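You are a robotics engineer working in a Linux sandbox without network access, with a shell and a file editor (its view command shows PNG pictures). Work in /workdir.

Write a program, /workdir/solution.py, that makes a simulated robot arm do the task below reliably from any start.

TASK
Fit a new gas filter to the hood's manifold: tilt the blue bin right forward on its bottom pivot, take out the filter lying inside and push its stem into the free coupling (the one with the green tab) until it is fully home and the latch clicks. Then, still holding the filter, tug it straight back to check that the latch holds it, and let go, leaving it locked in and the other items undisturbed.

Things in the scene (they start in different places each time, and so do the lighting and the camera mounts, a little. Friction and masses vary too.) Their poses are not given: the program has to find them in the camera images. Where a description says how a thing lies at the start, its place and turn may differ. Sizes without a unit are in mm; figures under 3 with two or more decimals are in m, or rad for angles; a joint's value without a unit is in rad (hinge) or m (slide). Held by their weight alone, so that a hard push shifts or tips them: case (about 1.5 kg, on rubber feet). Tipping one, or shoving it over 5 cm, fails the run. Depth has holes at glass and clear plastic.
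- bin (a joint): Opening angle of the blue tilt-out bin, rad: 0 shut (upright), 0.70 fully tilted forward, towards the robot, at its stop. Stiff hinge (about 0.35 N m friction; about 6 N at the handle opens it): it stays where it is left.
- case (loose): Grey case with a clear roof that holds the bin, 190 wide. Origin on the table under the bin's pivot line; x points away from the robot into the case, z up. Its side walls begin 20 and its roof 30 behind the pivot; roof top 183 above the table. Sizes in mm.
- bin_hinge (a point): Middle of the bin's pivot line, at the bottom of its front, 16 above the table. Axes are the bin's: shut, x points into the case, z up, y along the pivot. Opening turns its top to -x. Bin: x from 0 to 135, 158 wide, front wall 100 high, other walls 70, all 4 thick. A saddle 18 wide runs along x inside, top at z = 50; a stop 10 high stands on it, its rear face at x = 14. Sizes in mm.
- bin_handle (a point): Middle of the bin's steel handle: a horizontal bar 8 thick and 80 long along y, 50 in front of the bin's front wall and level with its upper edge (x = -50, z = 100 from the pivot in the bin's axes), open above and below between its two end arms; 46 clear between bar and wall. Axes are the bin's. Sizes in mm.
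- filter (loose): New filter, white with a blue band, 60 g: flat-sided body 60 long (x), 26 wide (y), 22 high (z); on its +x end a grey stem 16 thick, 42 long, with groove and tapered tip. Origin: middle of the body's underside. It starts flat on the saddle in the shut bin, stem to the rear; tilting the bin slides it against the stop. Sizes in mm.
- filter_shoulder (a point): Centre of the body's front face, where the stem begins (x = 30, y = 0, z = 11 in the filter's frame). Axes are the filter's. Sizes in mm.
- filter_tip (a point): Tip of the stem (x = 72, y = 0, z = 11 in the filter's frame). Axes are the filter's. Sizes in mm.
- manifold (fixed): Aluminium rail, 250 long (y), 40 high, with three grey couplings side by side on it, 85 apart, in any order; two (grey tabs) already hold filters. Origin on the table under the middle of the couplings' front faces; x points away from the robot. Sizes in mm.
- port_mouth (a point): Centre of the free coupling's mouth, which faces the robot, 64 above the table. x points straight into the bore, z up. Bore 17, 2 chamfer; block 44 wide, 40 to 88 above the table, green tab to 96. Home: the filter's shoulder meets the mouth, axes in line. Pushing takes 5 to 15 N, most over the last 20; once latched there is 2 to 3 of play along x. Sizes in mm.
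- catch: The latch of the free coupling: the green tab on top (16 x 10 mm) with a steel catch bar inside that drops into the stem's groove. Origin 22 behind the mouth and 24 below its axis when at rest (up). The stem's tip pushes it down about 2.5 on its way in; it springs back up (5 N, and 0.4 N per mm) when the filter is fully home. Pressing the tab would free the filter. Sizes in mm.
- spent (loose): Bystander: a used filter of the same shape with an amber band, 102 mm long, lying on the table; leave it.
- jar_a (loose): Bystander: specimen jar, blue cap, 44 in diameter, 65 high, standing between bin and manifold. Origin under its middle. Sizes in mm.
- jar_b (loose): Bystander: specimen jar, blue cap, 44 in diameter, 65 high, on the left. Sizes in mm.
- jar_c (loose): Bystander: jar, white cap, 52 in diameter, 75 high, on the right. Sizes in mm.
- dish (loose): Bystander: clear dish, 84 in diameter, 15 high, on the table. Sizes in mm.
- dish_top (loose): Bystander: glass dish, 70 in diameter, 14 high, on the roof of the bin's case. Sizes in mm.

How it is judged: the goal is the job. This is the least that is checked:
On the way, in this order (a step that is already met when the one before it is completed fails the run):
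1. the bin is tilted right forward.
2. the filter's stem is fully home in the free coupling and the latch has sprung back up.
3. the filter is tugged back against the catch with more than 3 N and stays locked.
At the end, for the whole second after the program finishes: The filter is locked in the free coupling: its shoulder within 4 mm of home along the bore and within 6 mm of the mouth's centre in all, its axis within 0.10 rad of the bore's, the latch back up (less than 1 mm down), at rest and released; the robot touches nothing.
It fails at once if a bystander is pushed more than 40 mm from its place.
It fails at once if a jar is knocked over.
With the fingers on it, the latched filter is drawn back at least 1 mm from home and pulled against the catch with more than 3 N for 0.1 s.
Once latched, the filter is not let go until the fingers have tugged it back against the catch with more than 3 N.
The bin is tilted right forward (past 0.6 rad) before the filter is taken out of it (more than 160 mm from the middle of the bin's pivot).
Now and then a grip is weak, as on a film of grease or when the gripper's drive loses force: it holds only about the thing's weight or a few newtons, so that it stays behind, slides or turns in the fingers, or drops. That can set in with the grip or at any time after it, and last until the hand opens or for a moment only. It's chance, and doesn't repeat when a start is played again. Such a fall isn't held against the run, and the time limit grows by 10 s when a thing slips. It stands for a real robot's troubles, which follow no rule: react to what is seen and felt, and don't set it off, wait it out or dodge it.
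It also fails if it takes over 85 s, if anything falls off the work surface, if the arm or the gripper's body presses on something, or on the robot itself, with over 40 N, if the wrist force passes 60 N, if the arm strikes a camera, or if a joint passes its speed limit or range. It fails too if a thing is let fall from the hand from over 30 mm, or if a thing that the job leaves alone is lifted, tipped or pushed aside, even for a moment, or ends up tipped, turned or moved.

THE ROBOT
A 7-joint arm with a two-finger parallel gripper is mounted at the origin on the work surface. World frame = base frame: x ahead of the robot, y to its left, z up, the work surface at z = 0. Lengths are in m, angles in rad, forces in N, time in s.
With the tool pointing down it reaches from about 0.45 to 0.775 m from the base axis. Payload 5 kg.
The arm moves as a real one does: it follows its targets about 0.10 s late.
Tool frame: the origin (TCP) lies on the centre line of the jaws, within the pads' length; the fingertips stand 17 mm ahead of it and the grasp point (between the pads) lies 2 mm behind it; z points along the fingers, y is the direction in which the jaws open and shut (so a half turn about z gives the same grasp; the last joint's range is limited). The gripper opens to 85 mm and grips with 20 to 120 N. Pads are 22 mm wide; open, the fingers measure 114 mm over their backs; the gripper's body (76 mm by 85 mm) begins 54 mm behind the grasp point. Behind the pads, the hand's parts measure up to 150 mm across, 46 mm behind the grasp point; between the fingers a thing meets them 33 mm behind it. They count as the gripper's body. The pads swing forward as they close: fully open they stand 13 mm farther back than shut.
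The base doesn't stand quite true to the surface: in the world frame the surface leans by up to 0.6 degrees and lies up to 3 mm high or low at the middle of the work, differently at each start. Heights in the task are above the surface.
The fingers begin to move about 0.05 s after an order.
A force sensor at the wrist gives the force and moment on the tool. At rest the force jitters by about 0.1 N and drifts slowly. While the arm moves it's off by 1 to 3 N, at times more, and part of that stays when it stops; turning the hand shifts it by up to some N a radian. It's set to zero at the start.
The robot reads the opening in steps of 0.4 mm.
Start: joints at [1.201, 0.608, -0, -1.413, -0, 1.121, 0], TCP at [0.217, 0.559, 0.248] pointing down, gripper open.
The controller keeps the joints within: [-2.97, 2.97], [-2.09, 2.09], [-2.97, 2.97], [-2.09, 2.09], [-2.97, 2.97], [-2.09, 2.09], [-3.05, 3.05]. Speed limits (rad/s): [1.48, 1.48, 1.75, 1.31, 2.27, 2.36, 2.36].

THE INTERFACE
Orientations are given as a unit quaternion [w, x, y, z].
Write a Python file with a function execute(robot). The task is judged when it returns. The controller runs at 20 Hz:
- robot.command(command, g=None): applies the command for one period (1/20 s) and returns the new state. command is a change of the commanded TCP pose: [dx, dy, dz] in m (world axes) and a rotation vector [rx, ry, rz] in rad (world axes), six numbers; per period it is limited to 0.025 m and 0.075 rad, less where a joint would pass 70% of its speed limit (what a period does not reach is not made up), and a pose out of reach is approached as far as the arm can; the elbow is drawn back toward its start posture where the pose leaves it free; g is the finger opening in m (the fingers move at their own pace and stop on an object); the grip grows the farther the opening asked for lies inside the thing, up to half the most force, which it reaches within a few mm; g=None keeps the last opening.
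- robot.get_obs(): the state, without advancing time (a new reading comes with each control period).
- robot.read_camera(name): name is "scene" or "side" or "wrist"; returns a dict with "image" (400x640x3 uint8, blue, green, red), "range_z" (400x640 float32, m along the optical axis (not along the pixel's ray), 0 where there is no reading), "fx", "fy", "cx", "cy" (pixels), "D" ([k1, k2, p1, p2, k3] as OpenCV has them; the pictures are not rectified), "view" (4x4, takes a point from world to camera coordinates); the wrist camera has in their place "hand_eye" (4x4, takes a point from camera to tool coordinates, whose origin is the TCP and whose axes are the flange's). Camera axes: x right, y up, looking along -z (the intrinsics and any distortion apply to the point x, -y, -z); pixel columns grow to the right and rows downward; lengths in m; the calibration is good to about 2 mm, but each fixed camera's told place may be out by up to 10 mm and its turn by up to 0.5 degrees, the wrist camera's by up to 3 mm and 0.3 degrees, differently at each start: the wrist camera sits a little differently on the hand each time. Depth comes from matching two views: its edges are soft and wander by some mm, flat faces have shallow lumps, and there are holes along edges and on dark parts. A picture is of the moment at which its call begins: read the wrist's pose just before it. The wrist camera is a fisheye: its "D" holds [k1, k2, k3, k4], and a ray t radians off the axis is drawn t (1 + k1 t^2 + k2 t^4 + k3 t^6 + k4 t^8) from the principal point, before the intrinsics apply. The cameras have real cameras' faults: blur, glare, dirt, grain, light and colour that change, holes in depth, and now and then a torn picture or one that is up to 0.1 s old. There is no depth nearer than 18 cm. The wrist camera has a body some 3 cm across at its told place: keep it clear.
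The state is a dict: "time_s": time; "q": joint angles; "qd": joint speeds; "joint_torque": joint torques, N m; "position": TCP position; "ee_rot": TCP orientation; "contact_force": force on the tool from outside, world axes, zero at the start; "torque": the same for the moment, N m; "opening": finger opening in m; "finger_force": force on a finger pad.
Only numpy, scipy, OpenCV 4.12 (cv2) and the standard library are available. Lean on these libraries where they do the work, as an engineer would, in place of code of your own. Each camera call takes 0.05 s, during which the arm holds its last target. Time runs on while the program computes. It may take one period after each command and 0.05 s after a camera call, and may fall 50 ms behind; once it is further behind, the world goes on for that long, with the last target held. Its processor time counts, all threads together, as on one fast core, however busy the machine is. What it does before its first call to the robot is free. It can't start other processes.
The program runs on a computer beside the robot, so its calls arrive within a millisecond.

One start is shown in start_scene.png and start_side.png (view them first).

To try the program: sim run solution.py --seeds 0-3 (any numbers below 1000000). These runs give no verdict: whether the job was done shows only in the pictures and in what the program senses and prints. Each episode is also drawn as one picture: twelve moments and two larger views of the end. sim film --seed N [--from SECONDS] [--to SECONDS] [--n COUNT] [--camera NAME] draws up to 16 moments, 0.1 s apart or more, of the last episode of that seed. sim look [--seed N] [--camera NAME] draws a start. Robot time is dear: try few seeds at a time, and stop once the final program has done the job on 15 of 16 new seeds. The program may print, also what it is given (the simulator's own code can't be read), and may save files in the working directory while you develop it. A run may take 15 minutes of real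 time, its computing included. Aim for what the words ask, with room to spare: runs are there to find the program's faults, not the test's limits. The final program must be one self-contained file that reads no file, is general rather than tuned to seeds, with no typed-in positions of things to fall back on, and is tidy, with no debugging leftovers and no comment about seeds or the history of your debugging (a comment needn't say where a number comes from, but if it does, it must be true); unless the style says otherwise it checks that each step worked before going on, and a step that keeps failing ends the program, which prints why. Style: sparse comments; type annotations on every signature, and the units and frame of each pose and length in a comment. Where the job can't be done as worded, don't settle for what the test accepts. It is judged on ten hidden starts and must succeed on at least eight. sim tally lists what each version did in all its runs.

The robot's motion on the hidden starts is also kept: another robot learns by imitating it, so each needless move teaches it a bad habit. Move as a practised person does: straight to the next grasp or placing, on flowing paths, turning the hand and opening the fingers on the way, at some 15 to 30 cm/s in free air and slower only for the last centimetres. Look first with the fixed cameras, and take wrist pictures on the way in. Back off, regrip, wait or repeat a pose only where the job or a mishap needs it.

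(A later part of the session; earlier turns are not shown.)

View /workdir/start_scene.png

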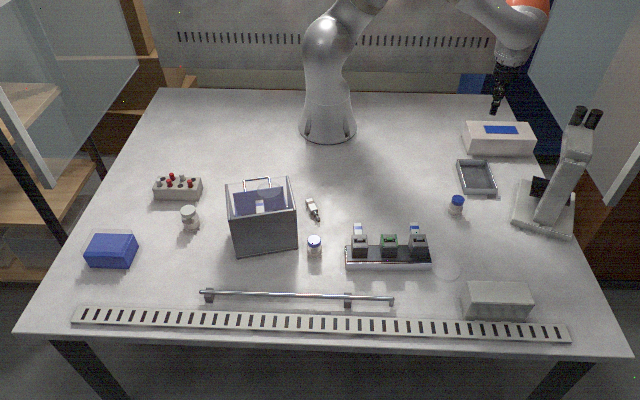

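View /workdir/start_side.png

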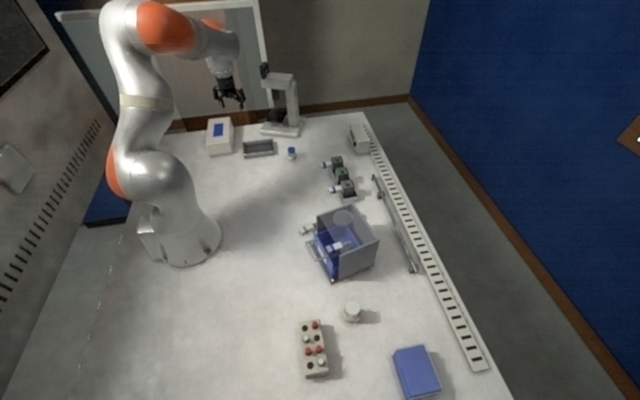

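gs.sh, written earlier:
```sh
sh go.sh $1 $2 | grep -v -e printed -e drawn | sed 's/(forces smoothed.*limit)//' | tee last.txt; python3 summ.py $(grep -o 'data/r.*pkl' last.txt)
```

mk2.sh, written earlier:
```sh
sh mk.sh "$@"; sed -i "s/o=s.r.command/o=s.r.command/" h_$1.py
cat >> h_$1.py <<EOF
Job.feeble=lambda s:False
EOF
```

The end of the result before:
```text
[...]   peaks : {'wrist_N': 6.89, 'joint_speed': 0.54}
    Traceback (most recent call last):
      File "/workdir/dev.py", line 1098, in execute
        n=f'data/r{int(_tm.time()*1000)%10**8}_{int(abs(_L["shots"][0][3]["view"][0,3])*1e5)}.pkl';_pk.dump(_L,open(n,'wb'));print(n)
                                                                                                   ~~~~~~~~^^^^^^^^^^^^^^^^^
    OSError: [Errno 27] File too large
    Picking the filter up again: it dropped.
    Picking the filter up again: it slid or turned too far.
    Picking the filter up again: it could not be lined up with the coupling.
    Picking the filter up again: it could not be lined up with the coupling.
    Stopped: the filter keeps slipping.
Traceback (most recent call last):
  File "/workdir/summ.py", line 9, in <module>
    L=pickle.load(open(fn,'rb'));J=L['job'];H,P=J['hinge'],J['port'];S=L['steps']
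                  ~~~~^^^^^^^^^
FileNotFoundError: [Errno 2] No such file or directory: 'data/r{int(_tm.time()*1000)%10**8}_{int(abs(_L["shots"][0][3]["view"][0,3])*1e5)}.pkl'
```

```bash
cd /workdir && cat -n solution.py | sed -n 1,540p
```

```bash
cd /workdir && cat -n solution.py | sed -n 540,1100p
```

```bash
cd /workdir && cat gs.sh rec.py summ.py an.py mk2.sh; ls h_*; ls pics | tail -30; sim tally
```

```text
     1	"""Tilt the bin open, take out the gas filter, latch it into the free coupling and tug it.
     2	
     3	Lengths are in m (outlines in mm), angles in rad, forces in N, time in s.
     4	A Pose is a 4x4 matrix, in the world frame unless a comment says otherwise. Frames:
     5	  hand    origin at the TCP, x towards the wrist camera, z back along the fingers
     6	  hinge   origin in the middle of the bin's pivot, axes of the shut bin
     7	  bin     the hinge frame, turned with the bin
     8	  filter  origin in the centre of the body, x along the stem
     9	  port    origin in the centre of the free coupling's mouth, x into the bore, z up
    10	"""
    11	from collections.abc import Callable, Iterable
    12	from itertools import product
    13	from typing import Any, NoReturn
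    14	
    15	import cv2
    16	import numpy as np
    17	from scipy.optimize import least_squares
    18	from scipy.spatial.transform import Rotation
    19	
    20	Array = np.ndarray
    21	Pose = np.ndarray
    22	Leg = tuple[Pose, float]  # hand pose to pass, and the speed on the way there (m/s)
    23	Line = tuple[Any, Any, Array, int]  # two ends (mm), direction in which a channel rises, channel
    24	
    25	X, Y, Z = np.eye(3)
    26	FLIP = np.diag([1.0, -1.0, -1.0, 1.0])  # half turn about x: tool <-> hand, camera <-> OpenCV camera
    27	inv = np.linalg.inv
    28	norm = np.linalg.norm
    29	
    30	DT = 0.05
    31	FAST, BRISK, SLOW = 0.28, 0.16, 0.08  # m/s
    32	ACCELERATION = 0.7  # m/s^2
    33	TURN_LENGTH, ELBOW_LENGTH = 0.3, 0.38  # m of path that 1 rad of the hand's turn, or of the elbow's, counts for
    34	SHOULDER = np.array([0.0, 0.0, 0.36])  # m, world
    35	WRIST_LENGTH = 0.2825  # m from the TCP back to the wrist's centre
    36	UPPER_ARM, FOREARM = 0.42, 0.40  # m
    37	WRIST_NEAREST = 0.416  # m from the shoulder to the wrist's centre, elbow nearly at its limit
    38	JOINT_RANGE = np.array([2.97, 2.09, 2.97, 2.09, 2.97, 2.09, 3.05])  # rad
    39	JOINT_SPEED = np.array([1.48, 1.48, 1.75, 1.31, 2.27, 2.36, 2.36])  # rad/s
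    40	
    41	BIN_OPEN = 0.70  # rad
    42	HINGE_HEIGHT = 0.016  # m above the table
    43	CASE_BACK = 0.17  # m from the pivot to the case's back wall
    44	BAR = np.array([-0.05, 0.0, 0.10])  # m, bin frame
    45	FILTER_IN_BIN = (0.044, 0.0, 0.061)  # m, bin frame, lying against the stop
    46	PORT_HEIGHT = 0.064  # m above the table
    47	GRIP_X, BAND_X, SHOULDER_X, HEAD_X, TIP_X = -0.012, -0.010, 0.030, 0.059, 0.072  # m, filter frame
    48	FLAT, ON_SIDE = (13, 11), (11, 13)  # mm, half width and half height of the body
    49	LEAN = 0.33  # rad by which the hand leans towards the stem; upright on the filter it could not reach into the bin
    50	STANDOFF = 0.010  # m between tip and mouth before the push
    51	CLEAR_HEIGHT = 0.23  # m, world z at which the fingers pass over everything
    52	JAWS_CLEAR, JAWS_SHUT = 0.048, 0.0  # m
    53	TUG = 10.0  # N
    54	FEEBLE = 6.0  # N on a pad, too little for the push and the tug
    55	
    56	
    57	class Failure(Exception):
    58	    """A step could not be done."""
    59	
    60	
    61	class Slip(Exception):
    62	    """The filter has to be found and picked up again."""
    63	
    64	
    65	# ---------------------------------------------------------------- geometry
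    66	
    67	def frame(x: float = 0, y: float = 0, z: float = 0,
    68	          yaw: float = 0, pitch: float = 0, roll: float = 0) -> Pose:
    69	    """Pose from m and rad; positive pitch dips the x axis."""
    70	    pose = np.eye(4)
    71	    pose[:3, :3] = Rotation.from_euler("ZYX", [yaw, pitch, roll]).as_matrix()
    72	    pose[:3, 3] = x, y, z
    73	    return pose
    74	
    75	
    76	def coords(pose: Pose) -> Array:
    77	    """Inverse of frame()."""
    78	    return np.r_[pose[:3, 3], Rotation.from_matrix(pose[:3, :3]).as_euler("ZYX")]
    79	
    80	
    81	def apply(pose: Pose, points: Array) -> Array:
    82	    return points @ pose[:3, :3].T + pose[:3, 3]
    83	
    84	
    85	def apart(a: Pose, b: Pose) -> float:
    86	    return float(norm(a[:3, 3] - b[:3, 3]))
    87	
    88	
    89	def bearing(pose: Pose) -> float:
    90	    return float(np.arctan2(pose[1, 3], pose[0, 3]))
    91	
    92	
    93	def twist(pose: Pose) -> float:
    94	    """Yaw from the line that leads away from the base, within half a turn, rad."""
    95	    return (coords(pose)[3] - bearing(pose) + np.pi) % (2 * np.pi) - np.pi
    96	
    97	
    98	def at_height(pose: Pose, z: float) -> Pose:
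    99	    """The pose moved straight up or down to world z, m."""
   100	    return frame(z=z - pose[2, 3]) @ pose
   101	
   102	
   103	def reachable(hand: Pose) -> Pose:
   104	    """Lean the hand away from the base, about its TCP, as far as the elbow's limit demands."""
   105	    axis = Y if abs(twist(hand)) < 1.2 else frame(yaw=bearing(hand))[:3, 1] @ hand[:3, :3]
   106	    lean = np.eye(4)
   107	    lean[:3, :3] = Rotation.from_rotvec(0.002 * axis).as_matrix()
   108	    for _ in range(400):
   109	        if norm(apply(hand, WRIST_LENGTH * Z) - SHOULDER) >= WRIST_NEAREST:
   110	            break
   111	        hand = hand @ lean
   112	    return hand
   113	
   114	
   115	def within(points: Array, low: Iterable[float], high: Iterable[float]) -> Array:
   116	    return ((points > low) & (points < high)).all(axis=-1)
   117	
   118	
   119	# ---------------------------------------------------------------- fixed cameras
   120	
   121	CELL = 0.004  # m
   122	MAP_CORNER = np.array([0.28, -0.48])  # m, world x and y of the map's first cell
   123	MAP_SHAPE = (130, 240)
   124	
   125	
   126	def table_cloud(shot: dict) -> tuple[Array, Array]:
   127	    """Points in reach (world x, y and height above the table, m) and their colours, table = 1."""
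   128	    v, u = np.nonzero(shot["range_z"])
   129	    rays = np.c_[(u - shot["cx"]) / shot["fx"], (shot["cy"] - v) / shot["fy"], -np.ones(len(u))]
   130	    camera = inv(shot["view"])
   131	    points = apply(camera, rays * shot["range_z"][v, u, None])
   132	    cell = (points[:, :2] - MAP_CORNER) / CELL
   133	    keep = ((cell >= 0) & (cell < MAP_SHAPE)).all(axis=1)
   134	    points, colours = points[keep], shot["image"][v[keep], u[keep]].astype(float)
   135	    basis = np.c_[points[:, :2], np.ones(len(points))]
   136	    flat = abs(points[:, 2] - np.median(points[:, 2])) < 0.015
   137	    for _ in range(3):
   138	        level = basis @ np.linalg.lstsq(basis[flat], points[flat, 2], rcond=None)[0]
   139	        height = points[:, 2] - level
   140	        flat = abs(height) < 2.5 * height[flat].std()
   141	    return np.c_[points[:, :2], height], colours / np.median(colours[flat], axis=0)
   142	
   143	
   144	def match_footprint(points: Array, boxes: list[tuple[float, ...]]) -> tuple[Array, float]:
   145	    """World (x, y, yaw) at which boxes (x0, x1, y0, y1 in m, weight) best cover the points,
   146	    and the share of their area that is covered."""
   147	    half = 48
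   148	    grid = np.zeros(np.add(MAP_SHAPE, 2 * half), np.float32)
   149	    grid[tuple(((points[:, :2] - MAP_CORNER) / CELL).astype(int).T + half)] = 1
   150	    gx, gy = np.mgrid[-half:half + 1, -half:half + 1] * CELL
   151	    found = []
   152	    for yaw in np.linspace(-0.7, 0.7, 41):
   153	        x, y = gx * np.cos(yaw) + gy * np.sin(yaw), gy * np.cos(yaw) - gx * np.sin(yaw)
   154	        template = np.zeros(gx.shape, np.float32)
   155	        for x0, x1, y0, y1, weight in boxes:
   156	            template[(x >= x0) & (x <= x1) & (y >= y0) & (y <= y1)] = weight
   157	        _, score, _, cell = cv2.minMaxLoc(cv2.matchTemplate(grid, template, cv2.TM_CCORR))
   158	        found.append((score / (template > 0).sum(), *(MAP_CORNER + CELL * np.add(cell[::-1], 0.5)), yaw))
   159	    share, *place = max(found)
   160	    return np.array(place), share
   161	
   162	
   163	def survey(points: Array, colours: Array) -> tuple[Pose, Pose] | None:
   164	    """Hinge and port poses from a table_cloud, good to a centimetre or so."""
   165	    walls = points[(points[:, 2] > 0.115) & (points[:, 2] < 0.175)]
   166	    place, case_share = match_footprint(walls, [(CASE_BACK - 0.006, CASE_BACK + 0.006, -0.095, 0.095, 1),
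   167	                                                (0.02, CASE_BACK, -0.101, -0.089, 1),
   168	                                                (0.02, CASE_BACK, 0.089, 0.101, 1)])
   169	
   170	    def off_walls(p: Array) -> Array:
   171	        local = apply(inv(frame(p[0], p[1], yaw=p[2])), walls)
   172	        return np.minimum(abs(local[:, 0] - CASE_BACK), abs(abs(local[:, 1]) - 0.095))
   173	
   174	    if case_share < 0.25:
   175	        return None
   176	    x, y, yaw = least_squares(off_walls, place, loss="cauchy", f_scale=0.004).x
   177	    hinge = frame(x, y, HINGE_HEIGHT, yaw)
   178	
   179	    in_case = within(apply(inv(hinge), points), (-0.08, -0.115, -1), (CASE_BACK + 0.02, 0.115, 1))
   180	    tops = points[~in_case & (points[:, 2] > 0.077) & (points[:, 2] < 0.105)]
   181	    offsets = (-0.085, 0.0, 0.085)
   182	    (x, y, yaw), rail_share = match_footprint(tops, [(-0.012, 0.062, -0.12, 0.12, -0.5)]
   183	                                              + [(0, 0.05, o - 0.022, o + 0.022, 1) for o in offsets])
   184	    if rail_share < 0.3:
   185	        return None
   186	    green = (colours[:, 1] - colours[:, [0, 2]].max(axis=1)) / (colours.sum(axis=1) + 0.3)
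   187	
   188	    def freeness(port: Pose) -> float:
   189	        local = apply(inv(port), points)
   190	        block = within(local, (-0.01, -0.03, 0), (0.06, 0.03, 0.05))
   191	        fitted = within(local, (-0.055, -0.013, -0.004), (-0.02, 0.013, 0.026))
   192	        return np.percentile(green[block], 90) - 0.0005 * fitted.sum() if block.any() else -np.inf
   193	
   194	    return hinge, max((frame(x, y, PORT_HEIGHT, yaw) @ frame(y=o) for o in offsets), key=freeness)
   195	
   196	
   197	def entry_tilt(points: Array, port: Pose) -> Array:
   198	    """Yaw and pitch (rad, port frame) that swing the filter's rear clear of what stands before the mouth."""
   199	    local = apply(inv(port), points)
   200	    in_way = local[within(local, (-0.135, -0.036, -0.015), (-0.06, 0.036, 0.04))]
   201	    if len(in_way) < 6:
   202	        return np.zeros(2)
   203	    tilt = np.array([np.median(in_way[:, 1]), 0.055])
   204	    return 0.25 * tilt / norm(tilt)
   205	
   206	
   207	def clear_spot(points: Array, hinge: Pose, near: Pose) -> Array:
   208	    """World x and y (m) of bare table with room for the hand, not far from near."""
   209	    cells = np.moveaxis(np.indices(MAP_SHAPE), 0, -1) * CELL + MAP_CORNER
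   210	    bare, raised = np.zeros((2, *MAP_SHAPE), np.uint8)
   211	    for grid, chosen in ((bare, points[:, 2] < 0.008), (raised, points[:, 2] > 0.012)):
   212	        grid[tuple(((points[chosen, :2] - MAP_CORNER) / CELL).astype(int).T)] = 1
   213	    bare = cv2.morphologyEx(bare, cv2.MORPH_CLOSE, np.ones((4, 4), np.uint8)) & (1 - raised)
   214	    bare[within(apply(inv(hinge), np.dstack([cells, np.zeros(MAP_SHAPE)])), (-0.11, -0.1, -1), (0.2, 0.1, 1))] = 0
   215	    room = cv2.distanceTransform(np.pad(bare, 1), cv2.DIST_L2, 5)[1:-1, 1:-1] * CELL
   216	    merit = np.minimum(room, 0.1) - 0.1 * norm(cells - near[:2, 3], axis=-1)
   217	    merit[abs(norm(cells, axis=-1) - 0.55) > 0.11] = -np.inf
   218	    return cells.reshape(-1, 2)[merit.argmax()]
   219	
   220	
   221	# ---------------------------------------------------------------- wrist camera
   222	
   223	GREY, RED, GREEN, BLUE, ANY = range(5)  # ANY: an edge that may run either way, in grey or blue
   224	CHANNELS = np.array([[1 / 3, 1 / 3, 1 / 3], [0, 0, 1], [-1, 2, -1], [1, -0.5, -0.5]], np.float32)  # of BGR
   225	SIGNS = (1, -1)
   226	
   227	
   228	def outline(lines: list[Line], step: float = 2.0) -> Array:
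   229	    """Samples every step mm; rows of point (m), tangent, rising direction and channel."""
   230	    rows = []
   231	    for start, end, rising, channel in lines:
   232	        along = np.subtract(end, start)
   233	        count = max(2, round(norm(along) / step))
   234	        points = (start + np.outer((np.arange(count) + 0.5) / count, along)) / 1000
   235	        rows.append(np.c_[points, np.tile([*along / norm(along), *rising, channel], (count, 1))])
   236	    return np.vstack(rows)
   237	
   238	
   239	# Bin frame: upper edges of the front and side walls, the handle's arms and its bar.
   240	HANDLE_OUTLINE = outline(
   241	    [((0, a, 100), (0, b, 100), X, BLUE) for a, b in ((-78, -48), (-33, 33), (48, 78))]
   242	    + [((0.5, 79 * s, 100), (4, 79 * s, 100), -s * Y, BLUE) for s in SIGNS]
   243	    + [((9, 79 * s, 70), (69, 79 * s, 70), -s * Y, BLUE) for s in SIGNS]
   244	    + [((-6, y + 4 * s, 100), (-44, y + 4 * s, 100), s * Y, GREY) for y in (40, -40) for s in SIGNS]
   245	    + [((-50 + 4 * s, -34, 100), (-50 + 4 * s, 34, 100), s * X, GREY) for s in SIGNS], 3.0)
   246	
   247	# Port frame: the two green strips on the block, and the tab.
   248	PORT_OUTLINE = outline(
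   249	    [((2, y + 2.5 * s, 24.5), (44, y + 2.5 * s, 24.5), -s * Y, GREEN) for y in (20, -20) for s in SIGNS]
   250	    + [((23 + 23 * s, y - 1.5, 24.5), (23 + 23 * s, y + 1.5, 24.5), -s * X, GREEN) for y in (20, -20) for s in SIGNS]
   251	    + [((22 + 5 * s, -7, 32), (22 + 5 * s, 7, 32), -s * X, GREEN) for s in SIGNS])
   252	
   253	# Hand frame: the tips of the fully open pads.
   254	PAD_OUTLINE = outline(
   255	    [((11, 44.5 * s, -4), (11, 49 * s, -4), X, GREY) for s in SIGNS]
   256	    + [((6, 42.9 * s, -4), (-6, 42.9 * s, -4), -Z, GREY) for s in SIGNS]
   257	    + [((11, 49.6 * s, -3), (11, 49.6 * s, 5), s * Y, GREY) for s in SIGNS], 0.7)
   258	
   259	
   260	def band_lines(size: tuple[int, int]) -> list[Line]:
   261	    """Filter frame: the band's two edges on the upper face."""
   262	    w, h = size
   263	    return [((1000 * BAND_X + 6 * s, 3 - w, h), (1000 * BAND_X + 6 * s, w - 3, h), -s * X, BLUE) for s in SIGNS]
   264	
   265	
   266	def flank_lines(eye: Array, size: tuple[int, int], x0: float, x1: float, outward: int, channel: int) -> list[Line]:
   267	    """Filter frame: the body's silhouette from x0 to x1 (mm), seen from eye (m)."""
   268	    w, h = size[0] - 0.2, size[1] - 0.6
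   269	    heights = [-h if 1000 * s * eye[1] > w else h for s in SIGNS]
   270	    return [((x0, s * w, z), (x1, s * w, z), outward * s * Y, channel) for s, z in zip(SIGNS, heights)]
   271	
   272	
   273	def filter_on_blue(eye: Array, size: tuple[int, int]) -> Array:
   274	    """Filter frame: outline against the bin, seen from eye (m)."""
   275	    w, h = size
   276	    rear = ((-29.7, 3 - w, h - 0.6), (-29.7, w - 3, h - 0.6), X, RED)
   277	    return outline([rear] + band_lines(size) + flank_lines(eye, size, -28, -18, -1, RED)
   278	                   + flank_lines(eye, size, 0, 28, -1, RED), 1.5)
   279	
< truncated lines 280-285 >
   286	    tip = 71.9 * X + 4.2 * np.sign(TIP_X - eye[0]) * up
   287	    lines = [(tip - 2.5 * across, tip + 2.5 * across, X, ANY), ((29.5, 3 - w, h - 0.5), (29.5, w - 3, h - 0.5), X, ANY)]
   288	    for x0, r0, x1, r1 in ((35, 7.9, 45, 7.9), (50, 3.9, 54, 3.9), (57.5, 7.9, 61.5, 7.9), (63, 7.55, 71, 4.75)):
   289	        lines += [(x0 * X + s * r0 * across, x1 * X + s * r1 * across, across, ANY) for s in SIGNS]
   290	    return np.vstack([outline(band_lines(size) + lines, 1.0), outline(flank_lines(eye, size, 8, 28, 1, ANY), 1.5)])
   291	
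   292	
   293	class View:
   294	    """A wrist picture, with the pose of the hand that took it."""
   295	
   296	    def __init__(self, shot: dict, hand: Pose, mount_error: Array) -> None:
   297	        self.shot, self.hand = shot, hand
   298	        self.camera = hand @ frame(*mount_error) @ FLIP @ shot["hand_eye"] @ FLIP
   299	        self.lens = np.array([[shot["fx"], 0, shot["cx"]], [0, shot["fy"], shot["cy"]], [0, 0, 1]])
   300	        sample = shot["image"][::8, ::8].reshape(-1, 3).astype(np.float32)
   301	        level = sample.min(axis=1)
   302	        low, high = np.percentile(level, [75, 95])
   303	        table = sample[(level >= low) & (level <= high)].mean(axis=0) + 1
   304	        smooth = cv2.GaussianBlur(shot["image"].astype(np.float32), (0, 0), 0.7)
   305	        self.channels = cv2.transform(smooth, CHANNELS / table)
   306	
   307	    def eye(self, pose: Pose) -> Array:
   308	        """The camera's place in pose's frame, m."""
   309	        return apply(inv(pose), self.camera[:3, 3])
   310	
   311	    def pixels(self, pose: Pose, points: Array) -> Array:
   312	        local = apply(inv(self.camera) @ pose, points)
   313	        flat = local[:, :2] / np.maximum(local[:, 2:], 1e-3)
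   314	        return cv2.fisheye.distortPoints(flat[None], self.lens, self.shot["D"])[0]
   315	
   316	    def cloud(self) -> Array:
   317	        """World point (m) for each pixel, NaN without depth."""
   318	        depth = self.shot["range_z"]
   319	        v, u = np.nonzero(depth)
   320	        rays = cv2.fisheye.undistortPoints(np.c_[u, v].astype(float)[None], self.lens, self.shot["D"])[0]
   321	        points = np.full((*depth.shape, 3), np.nan)
   322	        points[v, u] = apply(self.camera, np.c_[rays, np.ones(len(u))] * depth[v, u, None])
   323	        return points
   324	
   325	    def normals(self, pose: Pose, model: Array) -> tuple[Array, Array]:
   326	        """Pixels of an outline, and its unit normals in the picture, on the rising side."""
   327	        at = self.pixels(pose, model[:, :3])
   328	        along = self.pixels(pose, model[:, :3] + 1e-4 * model[:, 3:6]) - at
   329	        rising = self.pixels(pose, model[:, :3] + 1e-4 * model[:, 6:9]) - at
   330	        normal = along[:, ::-1] * [1, -1] / norm(along, axis=1, keepdims=True)
   331	        return at, normal * np.sign((normal * rising).sum(axis=1, keepdims=True))
   332	
   333	    def slopes(self, at: Array, normal: Array, model: Array) -> Array:
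   334	        """Rise of each sample's channel along its normal, at several pixels per sample."""
   335	        ahead, behind = (cv2.remap(self.channels, (at + d * normal[:, None]).astype(np.float32), None,
   336	                                   cv2.INTER_LINEAR, borderMode=cv2.BORDER_REPLICATE) for d in (0.7, -0.7))
   337	        rise = ahead - behind
   338	        rise = np.dstack([rise, np.hypot(rise[..., GREY], rise[..., BLUE])])
   339	        return rise[np.arange(len(at)), :, model[:, 9].astype(int)]
   340	
   341	    def fit(self, model: Array, guess: Pose, spread: Iterable[float]) -> tuple[Pose, float]:
   342	        """Pose that lays the outline on the picture's edges, and the share of samples that match.
   343	
   344	        spread: how far the guess may be out, as frame()'s arguments in the guess's own frame.
   345	        Along x and y that whole range is searched; otherwise the guess must be within a few pixels.
   346	        """
   347	        spread = np.array(spread)
   348	
   349	        def motion(p: Array, at: Array, axes: Array) -> Array:
   350	            return np.stack([(self.pixels(guess @ frame(*(p + 1e-5 * e)), model[:, :3]) - at) / 1e-5
   351	                             for e in axes], axis=1)
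   352	
   353	        p = np.zeros(6)
   354	        at, normal = self.normals(guess, model)
   355	        steps = [np.arange(-n, n + 1) / 1000 for n in (1000 * spread[:2]).astype(int)]
   356	        shifts = np.stack(np.meshgrid(*steps), axis=-1).reshape(-1, 2)
   357	        slopes = self.slopes(at[:, None] + shifts @ motion(p, at, np.eye(6)[:2]), normal, model)
   358	        p[:2] = shifts[np.clip(slopes, -0.02, 0.08).sum(axis=0).argmax()]
   359	
   360	        for radius in (4.0, 3.0, 2.0, 1.5):  # pixels
   361	            at, normal = self.normals(guess @ frame(*p), model)
   362	            offsets = np.arange(-radius, radius + 0.01, 0.25)
   363	            slopes = self.slopes(at[:, None] + offsets[:, None] * normal[:, None], normal, model)
   364	            peak, where = slopes.max(axis=1, keepdims=True), offsets[slopes.argmax(axis=1)]
   365	            seen = (peak[:, 0] > 0.025) & (abs(where) < radius)
   366	            mass = np.maximum(slopes - 0.7 * peak, 0) * (abs(offsets - where[:, None]) < 1.3)
   367	            edge = mass @ offsets / (mass.sum(axis=1) + 1e-9)
   368	            jacobian = np.einsum("nkc,nc->nk", motion(p, at, np.eye(6)), normal)
   369	            step = np.zeros(6)
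   370	            for _ in range(6):
   371	                miss = edge - jacobian @ step
   372	                weighted = jacobian.T * (seen / (1 + (4 * miss / radius) ** 2))
   373	                step = np.linalg.solve(weighted @ jacobian + np.diag(spread ** -2), weighted @ edge - p / spread ** 2)
   374	            p += step
   375	        return guess @ frame(*p), float(np.mean(seen & (abs(miss) < 0.8)))
   376	
   377	
   378	def best(fits: Iterable[tuple[Pose, float]], least: float, enough: float = 1.0) -> Pose | None:
   379	    """The best of View.fit's results if its match reaches least; one that reaches enough ends the search."""
   380	    found = None
   381	    for pose, match in fits:
   382	        if match >= least:
   383	            found, least = pose, match
   384	        if match >= enough:
   385	            break
   386	    return found
   387	
   388	
   389	def filters_on_table(view: View, cloud: Array, table: float) -> list[Pose]:
   390	    """Rough poses of a flat filter for each blue band that lies low on the table (at world z = table, m)."""
   391	    blue = (view.channels[..., BLUE] > 0.12) & (abs(cloud[..., 2] - table - 0.022) < 0.014)
   392	    count, labels, stats, _ = cv2.connectedComponentsWithStats(blue.astype(np.uint8))
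   393	    points = cloud[np.isfinite(cloud[..., 2])]
   394	    guesses = []
   395	    for label in range(1, count):
   396	        if not 25 < stats[label, cv2.CC_STAT_AREA] < 900:
   397	            continue
   398	        x, y, _ = np.median(cloud[labels == label], axis=0)
   399	        around = points[norm(points[:, :2] - (x, y), axis=1) < 0.09]
   400	        level = np.percentile(around[:, 2], 30)
   401	        raised = around[abs(around[:, 2] - level - 0.024) < 0.012]
   402	        turns = [frame(x, y, level, yaw) @ frame(-BAND_X) for yaw in np.arange(-np.pi, np.pi, 0.035)]
   403	        cover = np.array([within(apply(inv(turn), raised), (-SHOULDER_X, -0.013, 0), (TIP_X, 0.013, 1)).sum()
   404	                          for turn in turns])
   405	        peak = np.argmax(sum(np.roll(cover, shift) for shift in range(-4, 5)))
   406	        guesses += [turns[peak] @ frame(z=FLAT[1] / 1000, yaw=yaw) for yaw in (-0.08, 0, 0.08)]
   407	    return guesses
   408	
   409	
   410	# ---------------------------------------------------------------- motion
   411	
   412	def rounded(corners: Array, speeds: list[float]) -> tuple[Array, Array]:
   413	    """Dense path through rows of coords() with its corners cut, and a speed limit per point."""
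   414	    points, limits = [corners[:1]], [speeds[:1]]
   415	    lengths = norm(np.diff(corners[:, :3], axis=0), axis=1) + 1e-9
   416	    t = np.linspace(0, 1, 25)[1:, None]
   417	    for i, speed in enumerate(speeds):
   418	        a, b = corners[i], corners[i + 1]
   419	        last = i + 1 == len(speeds)
   420	        cut = 0 if last else 0.5 * min(lengths[i], lengths[i + 1])
   421	        entry = b + (a - b) * cut / lengths[i]
   422	        points.append(points[-1][-1] * (1 - t) + entry * t)
   423	        limits.append(np.full(len(t), speed))
   424	        if not last:
   425	            leave = b + (corners[i + 2] - b) * cut / lengths[i + 1]
   426	            points.append(entry * (1 - t) ** 2 + 2 * b * t * (1 - t) + leave * t ** 2)
   427	            limits.append(np.linspace(speed, speeds[i + 1], len(t)))
   428	    return np.vstack(points), np.concatenate(limits)
   429	
   430	
   431	def elbow_angles(path: Array) -> Array:
   432	    """The elbow's bend (rad) for rows of the hand's coords()."""
   433	    wrists = path[:, :3] + Rotation.from_euler("ZYX", path[:, 3:]).apply(WRIST_LENGTH * Z)
   434	    reach = np.maximum(norm(wrists - SHOULDER, axis=1), WRIST_NEAREST)
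   435	    return np.arccos(np.minimum((reach ** 2 - UPPER_ARM ** 2 - FOREARM ** 2) / (2 * UPPER_ARM * FOREARM), 1))
   436	
   437	
   438	class Arm:
   439	    """Keeps the commanded hand pose and moves it along smooth paths."""
   440	
   441	    def __init__(self, robot: Any) -> None:
   442	        self.robot = robot
   443	        self.state = robot.get_obs()
   444	        self.target = self.hand
   445	        self.speed = 0.0  # m/s along the path
   446	        self.adrift = False  # a joint limit may have cut a command short
   447	        self.mount_error = np.zeros(3)  # m, hand frame
   448	
   449	    @property
   450	    def hand(self) -> Pose:
   451	        tool = frame(*self.state["position"])
   452	        tool[:3, :3] = Rotation.from_quat(np.roll(self.state["ee_rot"], -1)).as_matrix()
   453	        return tool @ FLIP
   454	
   455	    @property
   456	    def force(self) -> Array:
   457	        """N, world axes."""
   458	        return np.array(self.state["contact_force"])
   459	
   460	    def step(self, pose: Pose, jaws: float | None = None) -> None:
   461	        pose = reachable(pose)
   462	        shift = pose[:3, 3] - self.target[:3, 3]
   463	        turn = Rotation.from_matrix(pose[:3, :3] @ self.target[:3, :3].T).as_rotvec()
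   464	        self.state = self.robot.command(np.r_[shift, turn], jaws)
   465	        self.target = pose
   466	        self.adrift |= bool(norm(turn) > 0.075 or (abs(self.state["qd"]) > 0.67 * JOINT_SPEED).any()
   467	                            or (abs(self.state["q"]) > JOINT_RANGE - 0.003).any())
   468	
   469	    def hold(self, seconds: float, jaws: float | None = None) -> None:
   470	        self.speed = 0.0
   471	        for _ in range(round(seconds / DT)):
   472	            self.state = self.robot.command(np.zeros(6), jaws)
   473	
   474	    def move(self, legs: list[Leg], jaws: float | None = None, leave: float = 0.0,
   475	             stop: Callable[[], bool] | None = None) -> bool:
   476	        """Follow the legs; with leave, return still under way that far (m) from their end.
   477	
   478	        False if stop() ended the move early.
   479	        """
   480	        poses = [self.target] + [reachable(pose) for pose, _ in legs]
   481	        corners = np.array([coords(pose) for pose in poses])
   482	        corners[:, 3] = [bearing(pose) + twist(pose) for pose in poses]
   483	        path, limit = rounded(corners, [speed for _, speed in legs])
   484	        steps = np.diff(path, axis=0) * np.repeat([1, TURN_LENGTH], 3)
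   485	        lengths = np.max([norm(steps[:, :3], axis=1), norm(steps[:, 3:], axis=1),
   486	                          ELBOW_LENGTH * abs(np.diff(elbow_angles(path)))], axis=0)
   487	        keep = np.r_[True, lengths > 1e-7]
   488	        path, limit, steps, lengths = path[keep], limit[keep], steps[keep[1:]], lengths[keep[1:]]
   489	        along = np.r_[0, np.cumsum(lengths)]
   490	        bend = norm(np.diff(steps[:, :3] / lengths[:, None], axis=0), axis=1) / lengths[1:]
   491	        limit[1:-1] = np.minimum(limit[1:-1], np.sqrt(ACCELERATION / (bend + 1e-6)))
   492	        limit[-1] = 0
   493	        done = 0.0
   494	        while done < along[-1] - leave:
   495	            ahead = along > done
   496	            braking = np.sqrt((limit[ahead] ** 2 + 2 * ACCELERATION * (along[ahead] - done)).min())
   497	            self.speed = max(0.02, min(self.speed + ACCELERATION * DT, braking - ACCELERATION * DT / 2))
   498	            done = min(done + self.speed * DT, along[-1])
   499	            self.step(frame(*(np.interp(done, along, column) for column in path.T)), jaws)
   500	            if stop and stop():
   501	                self.speed = 0.0
   502	                return False
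   503	        if not leave:
   504	            self.speed = 0.0
   505	        return True
   506	
   507	    def feel(self, legs: list[Leg], limit: float, leave: float = 0.0) -> bool:
   508	        """Move, but stop and take off the load if the hand meets more than limit (N)."""
   509	        rest = self.force
   510	        if self.move(legs, leave=leave, stop=lambda: norm(self.force - rest) > limit):
   511	            return True
   512	        self.step(self.hand)
   513	        return False
   514	
   515	    def open_jaws(self, jaws: float) -> None:
   516	        """Open towards jaws (m), standing still only until the pads are clear of the filter."""
   517	        for _ in range(20):
   518	            self.hold(DT, jaws)
   519	            if self.state["opening"] > 0.030:
   520	                return
   521	        raise Failure("the fingers do not open")
   522	
   523	    def look(self) -> View:
   524	        if self.adrift:
   525	            self.hold(0.35)
   526	            self.target, self.adrift = self.hand, False
   527	        self.state = self.robot.get_obs()
   528	        return View(self.robot.read_camera("wrist"), self.hand, self.mount_error)
   529	
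   530	
   531	# ---------------------------------------------------------------- the job
   532	
   533	EXACT = 1e-4  # spread of a coordinate that a fit is to leave alone
   534	BIN_GRASP = frame(GRIP_X, pitch=LEAN) @ frame(z=0.005)  # the hand's pose in the filter frame
   535	
   536	# Hand frame, m: corners of boxes around the pads' backs, the linkage, the body and the camera.
   537	HAND_BOXES = (((-0.013, 0.022, -0.008), (0.013, 0.04, 0.025)), ((-0.013, -0.04, -0.008), (0.013, -0.022, 0.025)),
   538	              ((-0.021, -0.05, 0.025), (0.021, 0.05, 0.04)), ((-0.021, -0.07, 0.04), (0.021, 0.07, 0.3)),
   539	              ((-0.04, -0.046, 0.07), (0.04, 0.046, 0.3)), ((0.0, -0.045, 0.105), (0.09, 0.0, 0.3)))
   540
```

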